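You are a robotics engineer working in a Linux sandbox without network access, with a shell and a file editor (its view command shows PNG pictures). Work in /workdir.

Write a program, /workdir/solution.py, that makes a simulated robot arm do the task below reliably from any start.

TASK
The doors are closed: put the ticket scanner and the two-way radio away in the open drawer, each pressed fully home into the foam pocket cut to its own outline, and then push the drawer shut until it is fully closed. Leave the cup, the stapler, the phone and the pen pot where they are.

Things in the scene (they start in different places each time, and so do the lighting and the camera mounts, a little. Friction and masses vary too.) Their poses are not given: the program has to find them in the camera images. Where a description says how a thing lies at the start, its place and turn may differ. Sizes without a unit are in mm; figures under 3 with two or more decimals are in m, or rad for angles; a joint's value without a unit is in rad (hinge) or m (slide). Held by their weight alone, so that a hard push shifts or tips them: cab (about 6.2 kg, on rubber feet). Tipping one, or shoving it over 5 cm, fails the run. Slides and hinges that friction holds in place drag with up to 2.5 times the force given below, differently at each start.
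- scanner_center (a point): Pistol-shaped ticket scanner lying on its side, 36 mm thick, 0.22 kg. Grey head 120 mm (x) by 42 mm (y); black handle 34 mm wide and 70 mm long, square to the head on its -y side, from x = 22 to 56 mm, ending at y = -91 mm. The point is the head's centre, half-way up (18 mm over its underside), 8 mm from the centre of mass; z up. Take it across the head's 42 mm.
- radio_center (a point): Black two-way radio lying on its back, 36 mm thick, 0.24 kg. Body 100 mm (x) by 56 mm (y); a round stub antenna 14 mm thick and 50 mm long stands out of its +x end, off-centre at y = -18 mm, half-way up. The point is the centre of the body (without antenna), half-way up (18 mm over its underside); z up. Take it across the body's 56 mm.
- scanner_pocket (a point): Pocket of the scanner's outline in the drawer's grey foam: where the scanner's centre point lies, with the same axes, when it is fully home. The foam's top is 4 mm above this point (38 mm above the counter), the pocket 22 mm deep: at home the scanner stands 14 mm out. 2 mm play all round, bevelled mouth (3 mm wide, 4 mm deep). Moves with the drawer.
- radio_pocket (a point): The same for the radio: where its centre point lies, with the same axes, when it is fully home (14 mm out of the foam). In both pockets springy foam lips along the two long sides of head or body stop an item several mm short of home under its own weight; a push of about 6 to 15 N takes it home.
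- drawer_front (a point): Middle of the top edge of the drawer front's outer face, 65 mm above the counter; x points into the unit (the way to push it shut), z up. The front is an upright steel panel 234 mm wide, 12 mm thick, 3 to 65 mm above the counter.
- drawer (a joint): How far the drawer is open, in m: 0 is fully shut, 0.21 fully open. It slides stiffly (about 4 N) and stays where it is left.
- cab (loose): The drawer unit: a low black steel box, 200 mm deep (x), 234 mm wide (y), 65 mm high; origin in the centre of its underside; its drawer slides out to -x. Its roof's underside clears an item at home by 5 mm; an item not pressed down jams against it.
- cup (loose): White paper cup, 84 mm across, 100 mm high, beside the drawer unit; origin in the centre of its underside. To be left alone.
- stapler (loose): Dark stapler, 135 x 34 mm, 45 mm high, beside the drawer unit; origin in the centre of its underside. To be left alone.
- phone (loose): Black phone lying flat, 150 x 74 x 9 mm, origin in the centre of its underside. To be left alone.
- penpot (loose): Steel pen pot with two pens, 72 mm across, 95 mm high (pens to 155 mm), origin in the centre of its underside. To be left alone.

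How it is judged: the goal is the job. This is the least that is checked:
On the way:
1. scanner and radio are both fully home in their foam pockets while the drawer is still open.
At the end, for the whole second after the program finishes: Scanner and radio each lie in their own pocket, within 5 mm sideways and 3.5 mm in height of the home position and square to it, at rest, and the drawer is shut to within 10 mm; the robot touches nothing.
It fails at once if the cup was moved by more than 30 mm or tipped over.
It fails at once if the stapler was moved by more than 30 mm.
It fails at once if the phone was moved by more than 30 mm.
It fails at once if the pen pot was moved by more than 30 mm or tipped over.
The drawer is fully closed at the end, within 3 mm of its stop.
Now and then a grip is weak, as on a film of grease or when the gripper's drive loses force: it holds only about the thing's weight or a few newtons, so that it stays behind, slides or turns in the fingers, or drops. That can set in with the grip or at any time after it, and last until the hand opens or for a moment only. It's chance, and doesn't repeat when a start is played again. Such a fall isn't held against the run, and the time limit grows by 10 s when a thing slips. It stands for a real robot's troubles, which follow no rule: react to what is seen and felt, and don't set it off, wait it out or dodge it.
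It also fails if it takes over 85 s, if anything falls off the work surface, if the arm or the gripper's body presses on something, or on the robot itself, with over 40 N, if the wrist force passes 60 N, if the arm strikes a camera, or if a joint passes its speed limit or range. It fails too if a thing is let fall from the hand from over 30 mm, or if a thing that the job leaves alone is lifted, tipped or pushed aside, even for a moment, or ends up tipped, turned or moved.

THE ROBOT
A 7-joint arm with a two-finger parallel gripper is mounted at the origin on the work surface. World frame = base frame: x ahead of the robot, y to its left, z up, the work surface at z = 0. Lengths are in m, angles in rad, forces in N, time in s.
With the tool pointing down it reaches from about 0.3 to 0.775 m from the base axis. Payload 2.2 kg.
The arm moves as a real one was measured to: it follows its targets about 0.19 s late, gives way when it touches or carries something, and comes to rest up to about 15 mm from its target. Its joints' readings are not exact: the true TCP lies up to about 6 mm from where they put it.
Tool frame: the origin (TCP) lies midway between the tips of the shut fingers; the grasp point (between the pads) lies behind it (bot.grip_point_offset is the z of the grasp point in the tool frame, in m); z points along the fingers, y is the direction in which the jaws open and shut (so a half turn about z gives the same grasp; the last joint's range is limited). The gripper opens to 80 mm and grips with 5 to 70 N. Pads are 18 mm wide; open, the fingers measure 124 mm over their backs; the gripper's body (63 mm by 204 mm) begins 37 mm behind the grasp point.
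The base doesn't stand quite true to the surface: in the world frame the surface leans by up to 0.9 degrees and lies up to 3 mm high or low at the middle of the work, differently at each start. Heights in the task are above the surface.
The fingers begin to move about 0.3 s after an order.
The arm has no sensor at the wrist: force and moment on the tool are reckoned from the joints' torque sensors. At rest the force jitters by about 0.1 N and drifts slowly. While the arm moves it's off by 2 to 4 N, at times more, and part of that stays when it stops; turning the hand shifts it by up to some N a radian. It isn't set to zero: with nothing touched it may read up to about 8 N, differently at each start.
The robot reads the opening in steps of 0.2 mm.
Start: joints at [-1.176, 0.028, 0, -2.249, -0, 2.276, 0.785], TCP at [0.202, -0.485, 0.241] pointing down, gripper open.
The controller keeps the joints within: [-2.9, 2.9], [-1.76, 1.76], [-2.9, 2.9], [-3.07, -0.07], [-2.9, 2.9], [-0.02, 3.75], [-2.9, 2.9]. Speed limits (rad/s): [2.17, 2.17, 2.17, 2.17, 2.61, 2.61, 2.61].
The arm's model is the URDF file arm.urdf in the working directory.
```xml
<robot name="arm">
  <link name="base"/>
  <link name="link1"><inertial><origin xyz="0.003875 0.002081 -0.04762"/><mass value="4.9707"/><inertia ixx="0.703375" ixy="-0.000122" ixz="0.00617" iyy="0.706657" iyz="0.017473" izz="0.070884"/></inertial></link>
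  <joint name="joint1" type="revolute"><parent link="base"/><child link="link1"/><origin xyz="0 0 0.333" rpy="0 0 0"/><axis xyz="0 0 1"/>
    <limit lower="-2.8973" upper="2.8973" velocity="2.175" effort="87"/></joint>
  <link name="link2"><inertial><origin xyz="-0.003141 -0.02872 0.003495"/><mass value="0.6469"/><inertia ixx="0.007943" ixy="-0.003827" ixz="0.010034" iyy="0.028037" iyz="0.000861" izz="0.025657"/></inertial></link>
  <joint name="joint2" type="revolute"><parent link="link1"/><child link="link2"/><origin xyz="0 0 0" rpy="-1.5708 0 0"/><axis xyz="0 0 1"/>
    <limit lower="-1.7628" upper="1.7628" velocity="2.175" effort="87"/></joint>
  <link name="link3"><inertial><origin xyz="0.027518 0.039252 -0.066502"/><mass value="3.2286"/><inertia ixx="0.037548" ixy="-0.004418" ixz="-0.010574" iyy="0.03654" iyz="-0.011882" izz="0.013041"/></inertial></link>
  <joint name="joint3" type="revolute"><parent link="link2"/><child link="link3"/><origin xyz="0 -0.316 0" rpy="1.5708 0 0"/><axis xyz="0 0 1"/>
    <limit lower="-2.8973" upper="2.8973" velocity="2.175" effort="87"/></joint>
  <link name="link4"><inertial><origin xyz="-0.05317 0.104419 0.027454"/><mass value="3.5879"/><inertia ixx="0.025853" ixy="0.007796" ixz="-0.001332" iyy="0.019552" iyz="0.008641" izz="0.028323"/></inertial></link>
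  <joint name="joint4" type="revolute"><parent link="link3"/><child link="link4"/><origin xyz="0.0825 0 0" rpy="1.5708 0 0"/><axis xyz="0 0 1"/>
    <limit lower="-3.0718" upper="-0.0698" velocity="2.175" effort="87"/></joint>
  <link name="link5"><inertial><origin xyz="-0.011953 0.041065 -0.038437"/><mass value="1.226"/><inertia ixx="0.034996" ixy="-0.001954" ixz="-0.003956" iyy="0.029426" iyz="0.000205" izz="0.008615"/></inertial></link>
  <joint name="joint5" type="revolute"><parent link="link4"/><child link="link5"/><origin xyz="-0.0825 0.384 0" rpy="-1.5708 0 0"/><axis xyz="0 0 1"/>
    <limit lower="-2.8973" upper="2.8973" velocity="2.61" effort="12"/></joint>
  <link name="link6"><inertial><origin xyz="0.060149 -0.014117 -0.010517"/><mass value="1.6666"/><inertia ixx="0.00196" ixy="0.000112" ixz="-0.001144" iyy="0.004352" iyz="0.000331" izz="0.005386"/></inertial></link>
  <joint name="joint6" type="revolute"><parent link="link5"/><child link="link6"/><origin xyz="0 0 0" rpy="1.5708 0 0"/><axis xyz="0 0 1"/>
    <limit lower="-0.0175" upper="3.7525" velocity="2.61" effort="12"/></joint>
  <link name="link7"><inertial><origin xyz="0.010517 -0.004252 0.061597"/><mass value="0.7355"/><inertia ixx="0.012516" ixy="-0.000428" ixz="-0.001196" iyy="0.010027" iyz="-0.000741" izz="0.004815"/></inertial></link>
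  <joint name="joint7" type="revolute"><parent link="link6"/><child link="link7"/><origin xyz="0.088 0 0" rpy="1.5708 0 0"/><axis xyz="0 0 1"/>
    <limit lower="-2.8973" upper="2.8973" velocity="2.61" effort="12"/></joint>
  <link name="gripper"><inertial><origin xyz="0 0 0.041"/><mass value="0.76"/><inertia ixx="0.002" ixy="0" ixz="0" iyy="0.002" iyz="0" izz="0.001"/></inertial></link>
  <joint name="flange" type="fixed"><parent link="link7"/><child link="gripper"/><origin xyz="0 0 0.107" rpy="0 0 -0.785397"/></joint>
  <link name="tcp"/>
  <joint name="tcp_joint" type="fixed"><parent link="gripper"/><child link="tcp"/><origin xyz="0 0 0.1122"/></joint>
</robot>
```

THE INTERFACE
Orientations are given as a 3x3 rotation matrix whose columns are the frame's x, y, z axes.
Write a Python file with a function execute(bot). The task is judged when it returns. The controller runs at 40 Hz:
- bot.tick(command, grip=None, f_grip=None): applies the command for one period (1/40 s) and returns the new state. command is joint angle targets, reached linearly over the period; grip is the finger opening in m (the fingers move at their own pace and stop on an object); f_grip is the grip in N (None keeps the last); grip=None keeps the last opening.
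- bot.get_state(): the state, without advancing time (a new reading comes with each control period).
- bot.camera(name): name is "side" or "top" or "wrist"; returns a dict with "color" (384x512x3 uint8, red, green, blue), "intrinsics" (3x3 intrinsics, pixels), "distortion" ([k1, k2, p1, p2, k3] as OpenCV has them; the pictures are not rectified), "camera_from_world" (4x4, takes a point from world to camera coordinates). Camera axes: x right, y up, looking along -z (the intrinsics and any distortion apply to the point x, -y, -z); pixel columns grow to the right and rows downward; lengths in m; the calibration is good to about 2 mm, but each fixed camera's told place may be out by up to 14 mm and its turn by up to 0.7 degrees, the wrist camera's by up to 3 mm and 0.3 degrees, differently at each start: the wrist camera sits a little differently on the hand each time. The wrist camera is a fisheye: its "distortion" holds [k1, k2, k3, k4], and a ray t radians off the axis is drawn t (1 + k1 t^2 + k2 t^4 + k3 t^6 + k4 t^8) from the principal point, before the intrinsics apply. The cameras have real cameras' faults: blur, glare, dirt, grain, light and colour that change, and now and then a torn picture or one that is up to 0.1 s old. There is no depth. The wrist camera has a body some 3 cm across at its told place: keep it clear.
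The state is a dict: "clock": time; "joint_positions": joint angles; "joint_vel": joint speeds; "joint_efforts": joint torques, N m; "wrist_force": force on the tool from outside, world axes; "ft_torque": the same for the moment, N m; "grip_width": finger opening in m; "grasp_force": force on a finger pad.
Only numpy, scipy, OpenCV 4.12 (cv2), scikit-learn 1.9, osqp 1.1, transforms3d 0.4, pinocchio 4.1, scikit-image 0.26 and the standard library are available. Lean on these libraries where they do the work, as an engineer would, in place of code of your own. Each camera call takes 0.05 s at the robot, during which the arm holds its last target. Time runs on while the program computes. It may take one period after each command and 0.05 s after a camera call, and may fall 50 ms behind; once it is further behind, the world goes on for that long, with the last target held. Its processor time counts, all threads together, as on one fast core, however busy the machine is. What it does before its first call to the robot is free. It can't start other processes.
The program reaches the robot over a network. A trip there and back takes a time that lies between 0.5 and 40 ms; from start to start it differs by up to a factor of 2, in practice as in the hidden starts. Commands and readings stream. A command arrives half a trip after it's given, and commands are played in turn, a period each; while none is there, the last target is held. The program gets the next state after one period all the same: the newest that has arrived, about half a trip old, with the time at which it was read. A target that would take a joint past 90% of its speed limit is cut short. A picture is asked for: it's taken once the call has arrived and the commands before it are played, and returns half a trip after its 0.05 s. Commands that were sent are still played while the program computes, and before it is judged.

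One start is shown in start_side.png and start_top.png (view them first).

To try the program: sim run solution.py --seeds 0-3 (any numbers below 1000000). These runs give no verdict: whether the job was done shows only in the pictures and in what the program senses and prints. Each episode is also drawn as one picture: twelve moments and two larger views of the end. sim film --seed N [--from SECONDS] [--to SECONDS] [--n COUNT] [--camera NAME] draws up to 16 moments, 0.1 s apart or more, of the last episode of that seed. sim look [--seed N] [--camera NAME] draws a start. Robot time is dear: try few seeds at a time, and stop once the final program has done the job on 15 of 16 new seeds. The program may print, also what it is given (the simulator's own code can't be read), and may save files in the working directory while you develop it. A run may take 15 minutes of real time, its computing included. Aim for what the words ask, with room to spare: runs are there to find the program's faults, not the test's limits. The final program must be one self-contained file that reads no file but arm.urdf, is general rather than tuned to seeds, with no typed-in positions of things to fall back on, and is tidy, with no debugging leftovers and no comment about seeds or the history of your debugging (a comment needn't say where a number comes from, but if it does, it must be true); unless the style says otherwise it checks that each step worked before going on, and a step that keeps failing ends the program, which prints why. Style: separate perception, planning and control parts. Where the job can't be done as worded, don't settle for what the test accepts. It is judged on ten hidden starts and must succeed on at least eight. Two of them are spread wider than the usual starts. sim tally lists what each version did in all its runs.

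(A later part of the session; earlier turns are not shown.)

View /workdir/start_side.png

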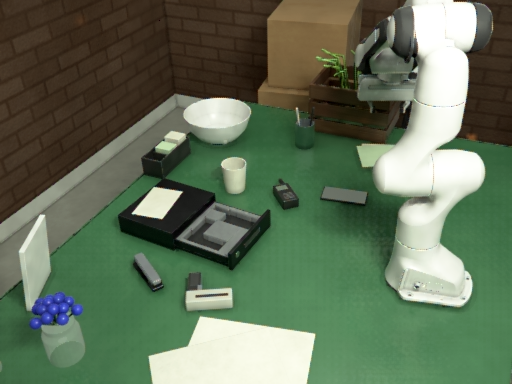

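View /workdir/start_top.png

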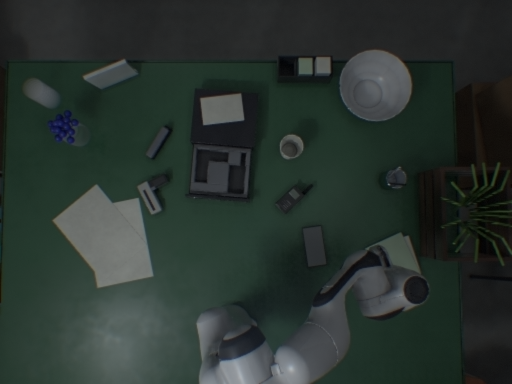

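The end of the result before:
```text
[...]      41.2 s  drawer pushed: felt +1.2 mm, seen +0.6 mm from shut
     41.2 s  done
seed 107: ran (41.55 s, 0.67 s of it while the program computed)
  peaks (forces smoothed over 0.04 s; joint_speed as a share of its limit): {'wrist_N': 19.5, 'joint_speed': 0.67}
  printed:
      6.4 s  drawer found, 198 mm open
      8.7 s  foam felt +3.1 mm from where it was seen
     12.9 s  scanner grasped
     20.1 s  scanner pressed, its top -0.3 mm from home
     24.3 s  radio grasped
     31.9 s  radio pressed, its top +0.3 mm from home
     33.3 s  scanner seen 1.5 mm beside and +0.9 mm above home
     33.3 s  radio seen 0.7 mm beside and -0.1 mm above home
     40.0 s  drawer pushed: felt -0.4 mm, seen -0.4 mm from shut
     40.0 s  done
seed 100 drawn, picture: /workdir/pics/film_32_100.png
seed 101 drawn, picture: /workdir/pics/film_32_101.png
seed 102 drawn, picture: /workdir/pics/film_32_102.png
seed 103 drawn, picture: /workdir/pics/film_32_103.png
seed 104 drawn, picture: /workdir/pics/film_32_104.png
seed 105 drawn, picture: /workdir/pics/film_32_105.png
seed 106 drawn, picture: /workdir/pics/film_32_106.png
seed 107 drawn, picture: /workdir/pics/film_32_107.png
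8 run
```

```bash
cd /workdir; sim run solution.py --seeds 108-115 > f2.txt; grep -v -e grasped -e 'printed' -e 'drawer found' f2.txt | cut -c1-130
```

```text
seed 108: ran (41.17 s, 0.66 s of it while the program computed)
  peaks (forces smoothed over 0.04 s; joint_speed as a share of its limit): {'wrist_N': 18.12, 'joint_speed': 0.59}
      8.6 s  foam felt +3.8 mm from where it was seen
     20.1 s  scanner pressed, its top -0.2 mm from home
     31.7 s  radio pressed, its top -0.2 mm from home
     33.0 s  scanner seen 1.4 mm beside and +0.6 mm above home
     33.0 s  radio seen 1.3 mm beside and -0.7 mm above home
     39.6 s  drawer pushed: felt -1.8 mm, seen -0.1 mm from shut
     39.6 s  done
seed 109: ran (40.92 s, 0.71 s of it while the program computed)
  peaks (forces smoothed over 0.04 s; joint_speed as a share of its limit): {'wrist_N': 16.48, 'joint_speed': 0.59}
      8.6 s  foam felt +1.5 mm from where it was seen
     20.1 s  scanner pressed, its top +0.1 mm from home
     31.7 s  radio pressed, its top +0.1 mm from home
     32.9 s  scanner seen 1.5 mm beside and -0.4 mm above home
     32.9 s  radio seen 1.6 mm beside and -0.7 mm above home
     39.4 s  drawer pushed: felt +1.0 mm, seen +0.1 mm from shut
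     39.4 s  done
seed 110: ran (41.52 s, 0.72 s of it while the program computed)
  peaks (forces smoothed over 0.04 s; joint_speed as a share of its limit): {'wrist_N': 17.94, 'joint_speed': 0.68}
      8.8 s  foam felt +0.5 mm from where it was seen
     20.4 s  scanner pressed, its top -0.3 mm from home
     31.9 s  radio pressed, its top +0.4 mm from home
     33.3 s  scanner seen 1.5 mm beside and +0.1 mm above home
     33.3 s  radio seen 0.5 mm beside and -0.7 mm above home
     39.9 s  drawer pushed: felt -0.9 mm, seen +0.8 mm from shut
     39.9 s  done
seed 111: ran (45.93 s, 0.83 s of it while the program computed)
  peaks (forces smoothed over 0.04 s; joint_speed as a share of its limit): {'wrist_N': 19.5, 'joint_speed': 0.66}
     12.5 s  foam felt +1.7 mm from where it was seen
     24.1 s  scanner pressed, its top -0.4 mm from home
     36.2 s  radio pressed, its top +0.4 mm from home
     37.6 s  scanner seen 2.5 mm beside and +1.6 mm above home
     37.6 s  radio seen 0.4 mm beside and +0.6 mm above home
     44.4 s  drawer pushed: felt -0.3 mm, seen +0.7 mm from shut
     44.4 s  done
seed 112: ran (42.1 s, 0.67 s of it while the program computed)
  peaks (forces smoothed over 0.04 s; joint_speed as a share of its limit): {'wrist_N': 23.76, 'joint_speed': 0.67}
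      8.4 s  foam felt +1.7 mm from where it was seen
     20.2 s  scanner pressed, its top +0.2 mm from home
     32.4 s  radio pressed, its top -0.2 mm from home
     33.8 s  scanner seen 2.0 mm beside and +1.4 mm above home
     33.8 s  radio seen 1.0 mm beside and -1.8 mm above home
     40.5 s  drawer pushed: felt -0.5 mm, seen -0.4 mm from shut
     40.5 s  done
seed 113: ran (41.56 s, 0.68 s of it while the program computed)
  peaks (forces smoothed over 0.04 s; joint_speed as a share of its limit): {'wrist_N': 19.95, 'joint_speed': 0.61}
      8.8 s  foam felt +2.1 mm from where it was seen
     20.5 s  scanner pressed, its top +0.0 mm from home
     31.9 s  radio pressed, its top +0.4 mm from home
     33.3 s  scanner seen 1.3 mm beside and +0.9 mm above home
     33.3 s  radio seen 0.8 mm beside and -0.1 mm above home
     40.0 s  drawer pushed: felt +2.0 mm, seen -0.5 mm from shut
     40.0 s  done
seed 114: ran (41.81 s, 0.72 s of it while the program computed)
  peaks (forces smoothed over 0.04 s; joint_speed as a share of its limit): {'wrist_N': 19.95, 'joint_speed': 0.68}
      8.8 s  foam felt +3.7 mm from where it was seen
     20.7 s  scanner pressed, its top -0.2 mm from home
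     32.2 s  radio pressed, its top +0.1 mm from home
     33.4 s  scanner seen 1.7 mm beside and +1.1 mm above home
     33.4 s  radio seen 0.7 mm beside and -1.3 mm above home
     40.2 s  drawer pushed: felt -1.2 mm, seen -0.2 mm from shut
     40.2 s  done
seed 115: ran (46.05 s, 0.82 s of it while the program computed)
  peaks (forces smoothed over 0.04 s; joint_speed as a share of its limit): {'wrist_N': 22.69, 'joint_speed': 0.64}
      8.6 s  foam felt +5.4 mm from where it was seen
     13.2 s  scanner: it fell from the fingers
     24.7 s  scanner pressed, its top -0.1 mm from home
     36.4 s  radio pressed, its top +0.1 mm from home
     37.8 s  scanner seen 1.9 mm beside and +1.4 mm above home
     37.8 s  radio seen 1.1 mm beside and -0.7 mm above home
     44.5 s  drawer pushed: felt +0.9 mm, seen +0.1 mm from shut
     44.5 s  done
seed 108 drawn, picture: /workdir/pics/film_40_108.png
seed 109 drawn, picture: /workdir/pics/film_40_109.png
seed 110 drawn, picture: /workdir/pics/film_40_110.png
seed 111 drawn, picture: /workdir/pics/film_40_111.png
seed 112 drawn, picture: /workdir/pics/film_40_112.png
seed 113 drawn, picture: /workdir/pics/film_40_113.png
seed 114 drawn, picture: /workdir/pics/film_40_114.png
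seed 115 drawn, picture: /workdir/pics/film_40_115.png
8 run
```

```bash
cd /workdir; python3 -c "
import cv2,numpy as np,glob
E=[];S=[]
for s in range(100,116):
    m=cv2.imread(glob.glob(f'pics/film_*_{s}.png')[0])
    e=cv2.resize(m[675:1125,:600],(400,300));cv2.putText(e,str(s),(300,290),0,.8,(0,0,255),2);E.append(e)
    a=m[0:225,0:300];b=m[450:675,900:1200]
    d=np.clip(cv2.absdiff(a,b).astype(int)*5,0,255).astype('u1')
    x=cv2.resize(np.hstack([a[30:190,40:240],d[30:190,40:240]]),None,fx=1.2,fy=1.2);cv2.putText(x,str(s),(5,20),0,.6,(0,0,255),2);S.append(x)
g=lambda L:np.vstack([np.hstack(L[i:i+4]) for i in range(0,16,4)])
cv2.imwrite('m.png',g(E));cv2.imwrite('m2.png',g(S))"; sim tally | tail -30; md5sum solution.py; grep -n -i -e seed -e pickle -e 'open(' solution.py; wc -l solution.py
```

View /workdir/m.png

View /workdir/m2.png

```text
versions 1-1: 1 runs
version 2, ex2.py: 5 runs, on seeds 1,5,8-9,11; peak wrist force 2 N, highest fall 0 mm, largest shift of a thing to be left alone 0 mm
version 3, dev.py: 1 runs, on seeds 0; peak wrist force 32 N, highest fall 1 mm, largest shift of a thing to be left alone 0 mm
version 4, dev.py: 1 runs, on seeds 0; peak wrist force 30 N, highest fall 0 mm, largest shift of a thing to be left alone 0 mm
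version 5, dev.py: 4 runs, on seeds 1,5,9,21; peak wrist force 25 N, highest fall 0 mm, largest shift of a thing to be left alone 0 mm
version 6, dev.py: 6 runs, on seeds 1,8-9,11,13,28; peak wrist force 24 N, highest fall 10 mm, largest shift of a thing to be left alone 0 mm
version 7, devi.py: 1 runs, on seeds 2; peak wrist force 22 N, highest fall 28 mm, largest shift of a thing to be left alone 0 mm
version 8, devi.py: 1 runs, on seeds 3; peak wrist force 24 N, highest fall 0 mm, largest shift of a thing to be left alone 0 mm
version 9, devi.py: 1 runs, on seeds 4; peak wrist force 24 N, highest fall 52 mm, largest shift of a thing to be left alone 0 mm
version 10, devi.py: 1 runs, on seeds 6; peak wrist force 16 N, highest fall 53 mm, largest shift of a thing to be left alone 0 mm
version 11, devi.py: 1 runs, on seeds 6; peak wrist force 18 N, highest fall 44 mm, largest shift of a thing to be left alone 0 mm
version 12, devi.py: 1 runs, on seeds 7; peak wrist force 20 N, highest fall 8 mm, largest shift of a thing to be left alone 0 mm
version 13, solution.py as it stands: 16 runs, on seeds 100-115; peak wrist force 24 N, highest fall 0 mm, largest shift of a thing to be left alone 0 mm
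029663ee74c55470f6f37cd66a62bbb4  solution.py
1368 solution.py
```

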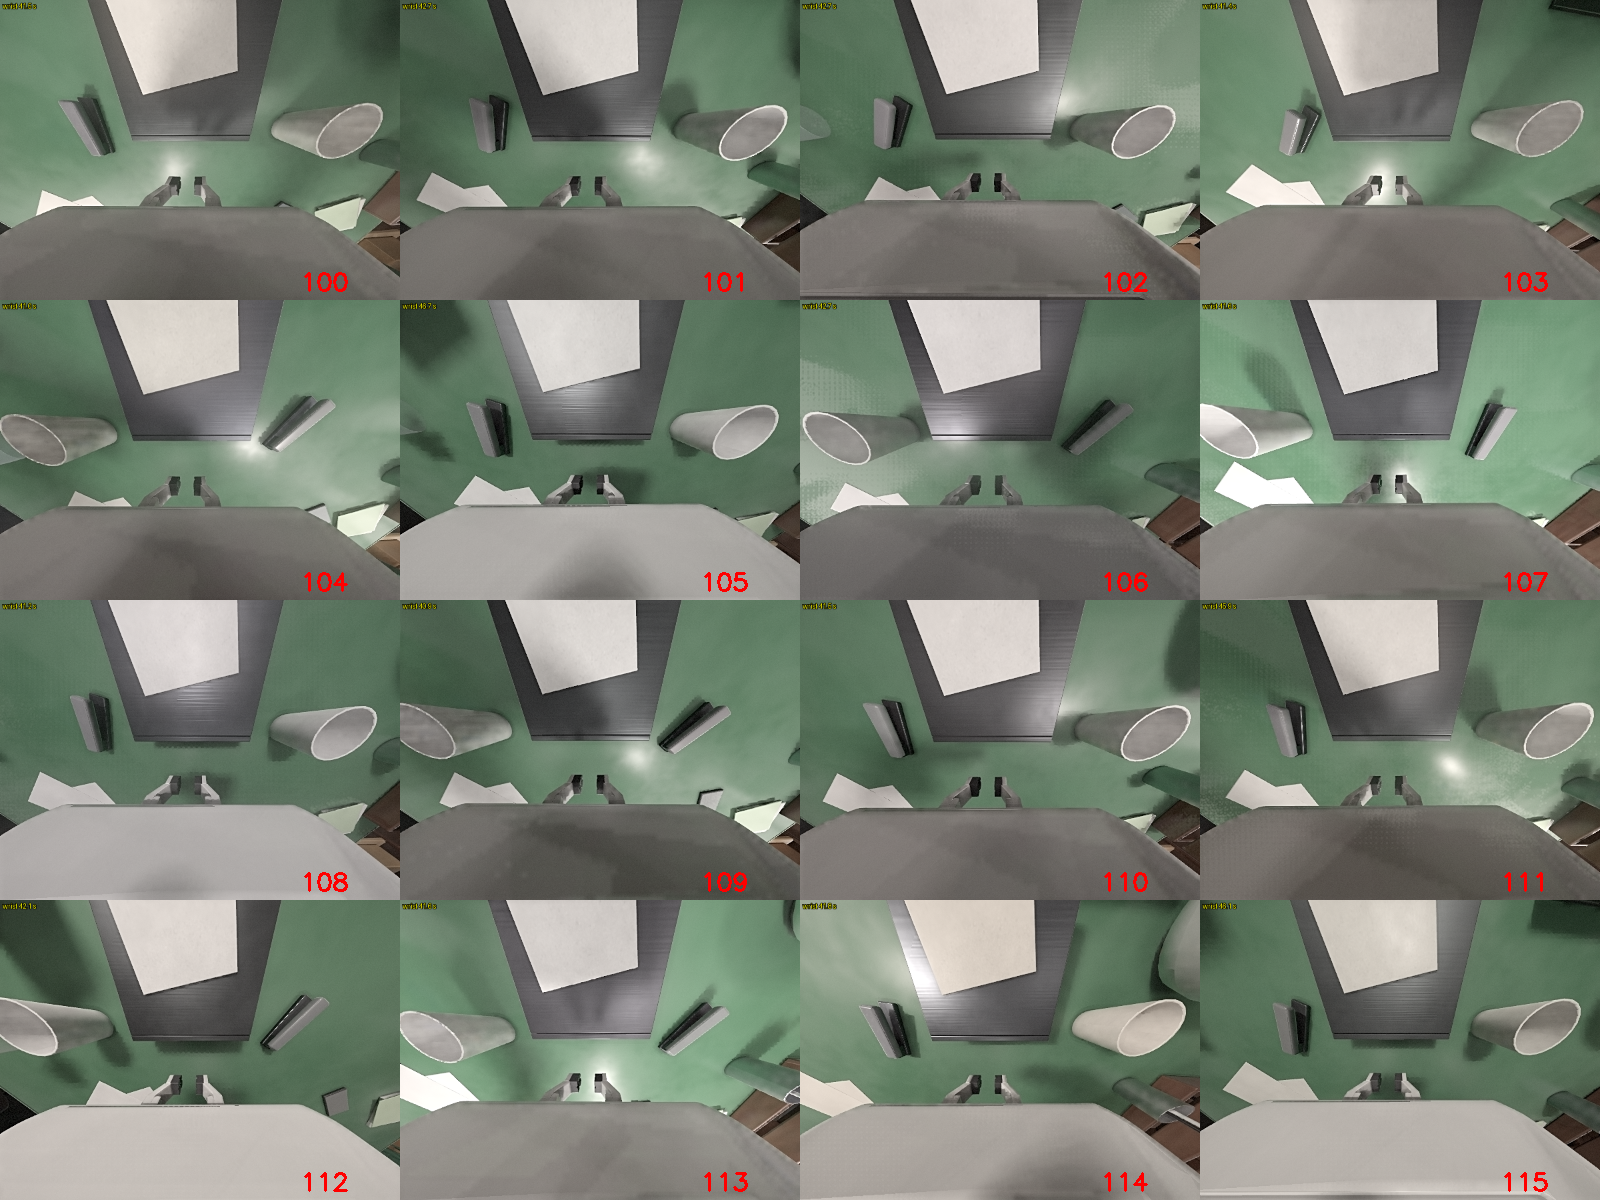

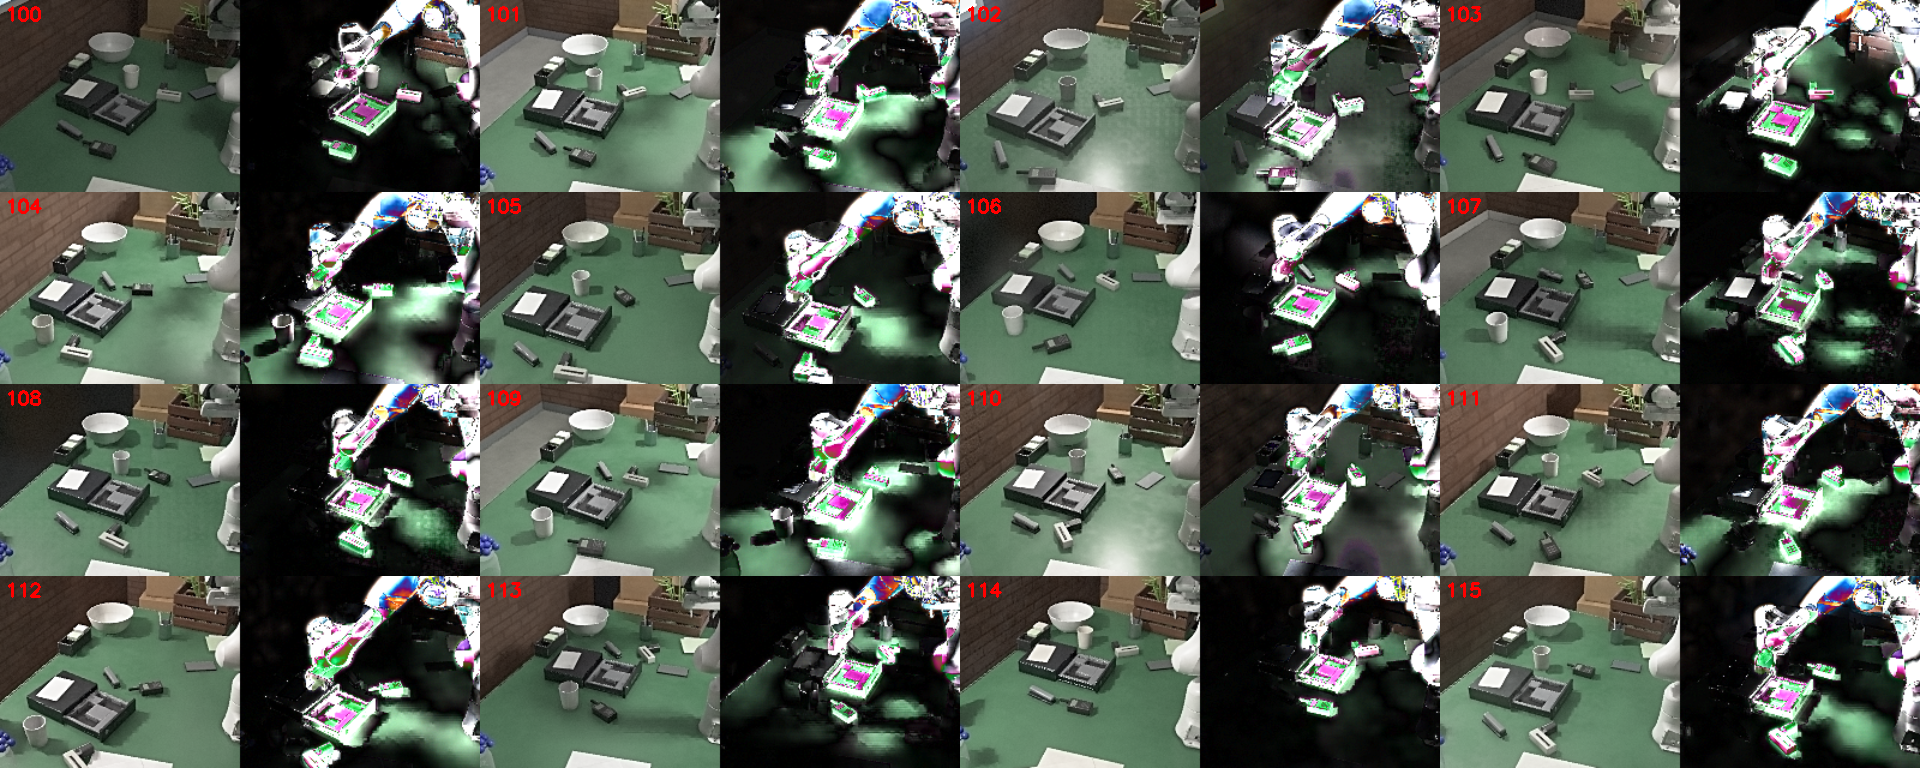

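```bash
cd /workdir && md5sum solution.py && python3 -m py_compile solution.py && echo compiles && sim tally | tail -30
```

```text
029663ee74c55470f6f37cd66a62bbb4  solution.py
compiles
versions 1-1: 1 runs
version 2, ex2.py: 5 runs, on seeds 1,5,8-9,11; peak wrist force 2 N, highest fall 0 mm, largest shift of a thing to be left alone 0 mm
version 3, dev.py: 1 runs, on seeds 0; peak wrist force 32 N, highest fall 1 mm, largest shift of a thing to be left alone 0 mm
version 4, dev.py: 1 runs, on seeds 0; peak wrist force 30 N, highest fall 0 mm, largest shift of a thing to be left alone 0 mm
version 5, dev.py: 4 runs, on seeds 1,5,9,21; peak wrist force 25 N, highest fall 0 mm, largest shift of a thing to be left alone 0 mm
version 6, dev.py: 6 runs, on seeds 1,8-9,11,13,28; peak wrist force 24 N, highest fall 10 mm, largest shift of a thing to be left alone 0 mm
version 7, devi.py: 1 runs, on seeds 2; peak wrist force 22 N, highest fall 28 mm, largest shift of a thing to be left alone 0 mm
version 8, devi.py: 1 runs, on seeds 3; peak wrist force 24 N, highest fall 0 mm, largest shift of a thing to be left alone 0 mm
version 9, devi.py: 1 runs, on seeds 4; peak wrist force 24 N, highest fall 52 mm, largest shift of a thing to be left alone 0 mm
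version 10, devi.py: 1 runs, on seeds 6; peak wrist force 16 N, highest fall 53 mm, largest shift of a thing to be left alone 0 mm
version 11, devi.py: 1 runs, on seeds 6; peak wrist force 18 N, highest fall 44 mm, largest shift of a thing to be left alone 0 mm
version 12, devi.py: 1 runs, on seeds 7; peak wrist force 20 N, highest fall 8 mm, largest shift of a thing to be left alone 0 mm
version 13, solution.py as it stands: 16 runs, on seeds 100-115; peak wrist force 24 N, highest fall 0 mm, largest shift of a thing to be left alone 0 mm
```

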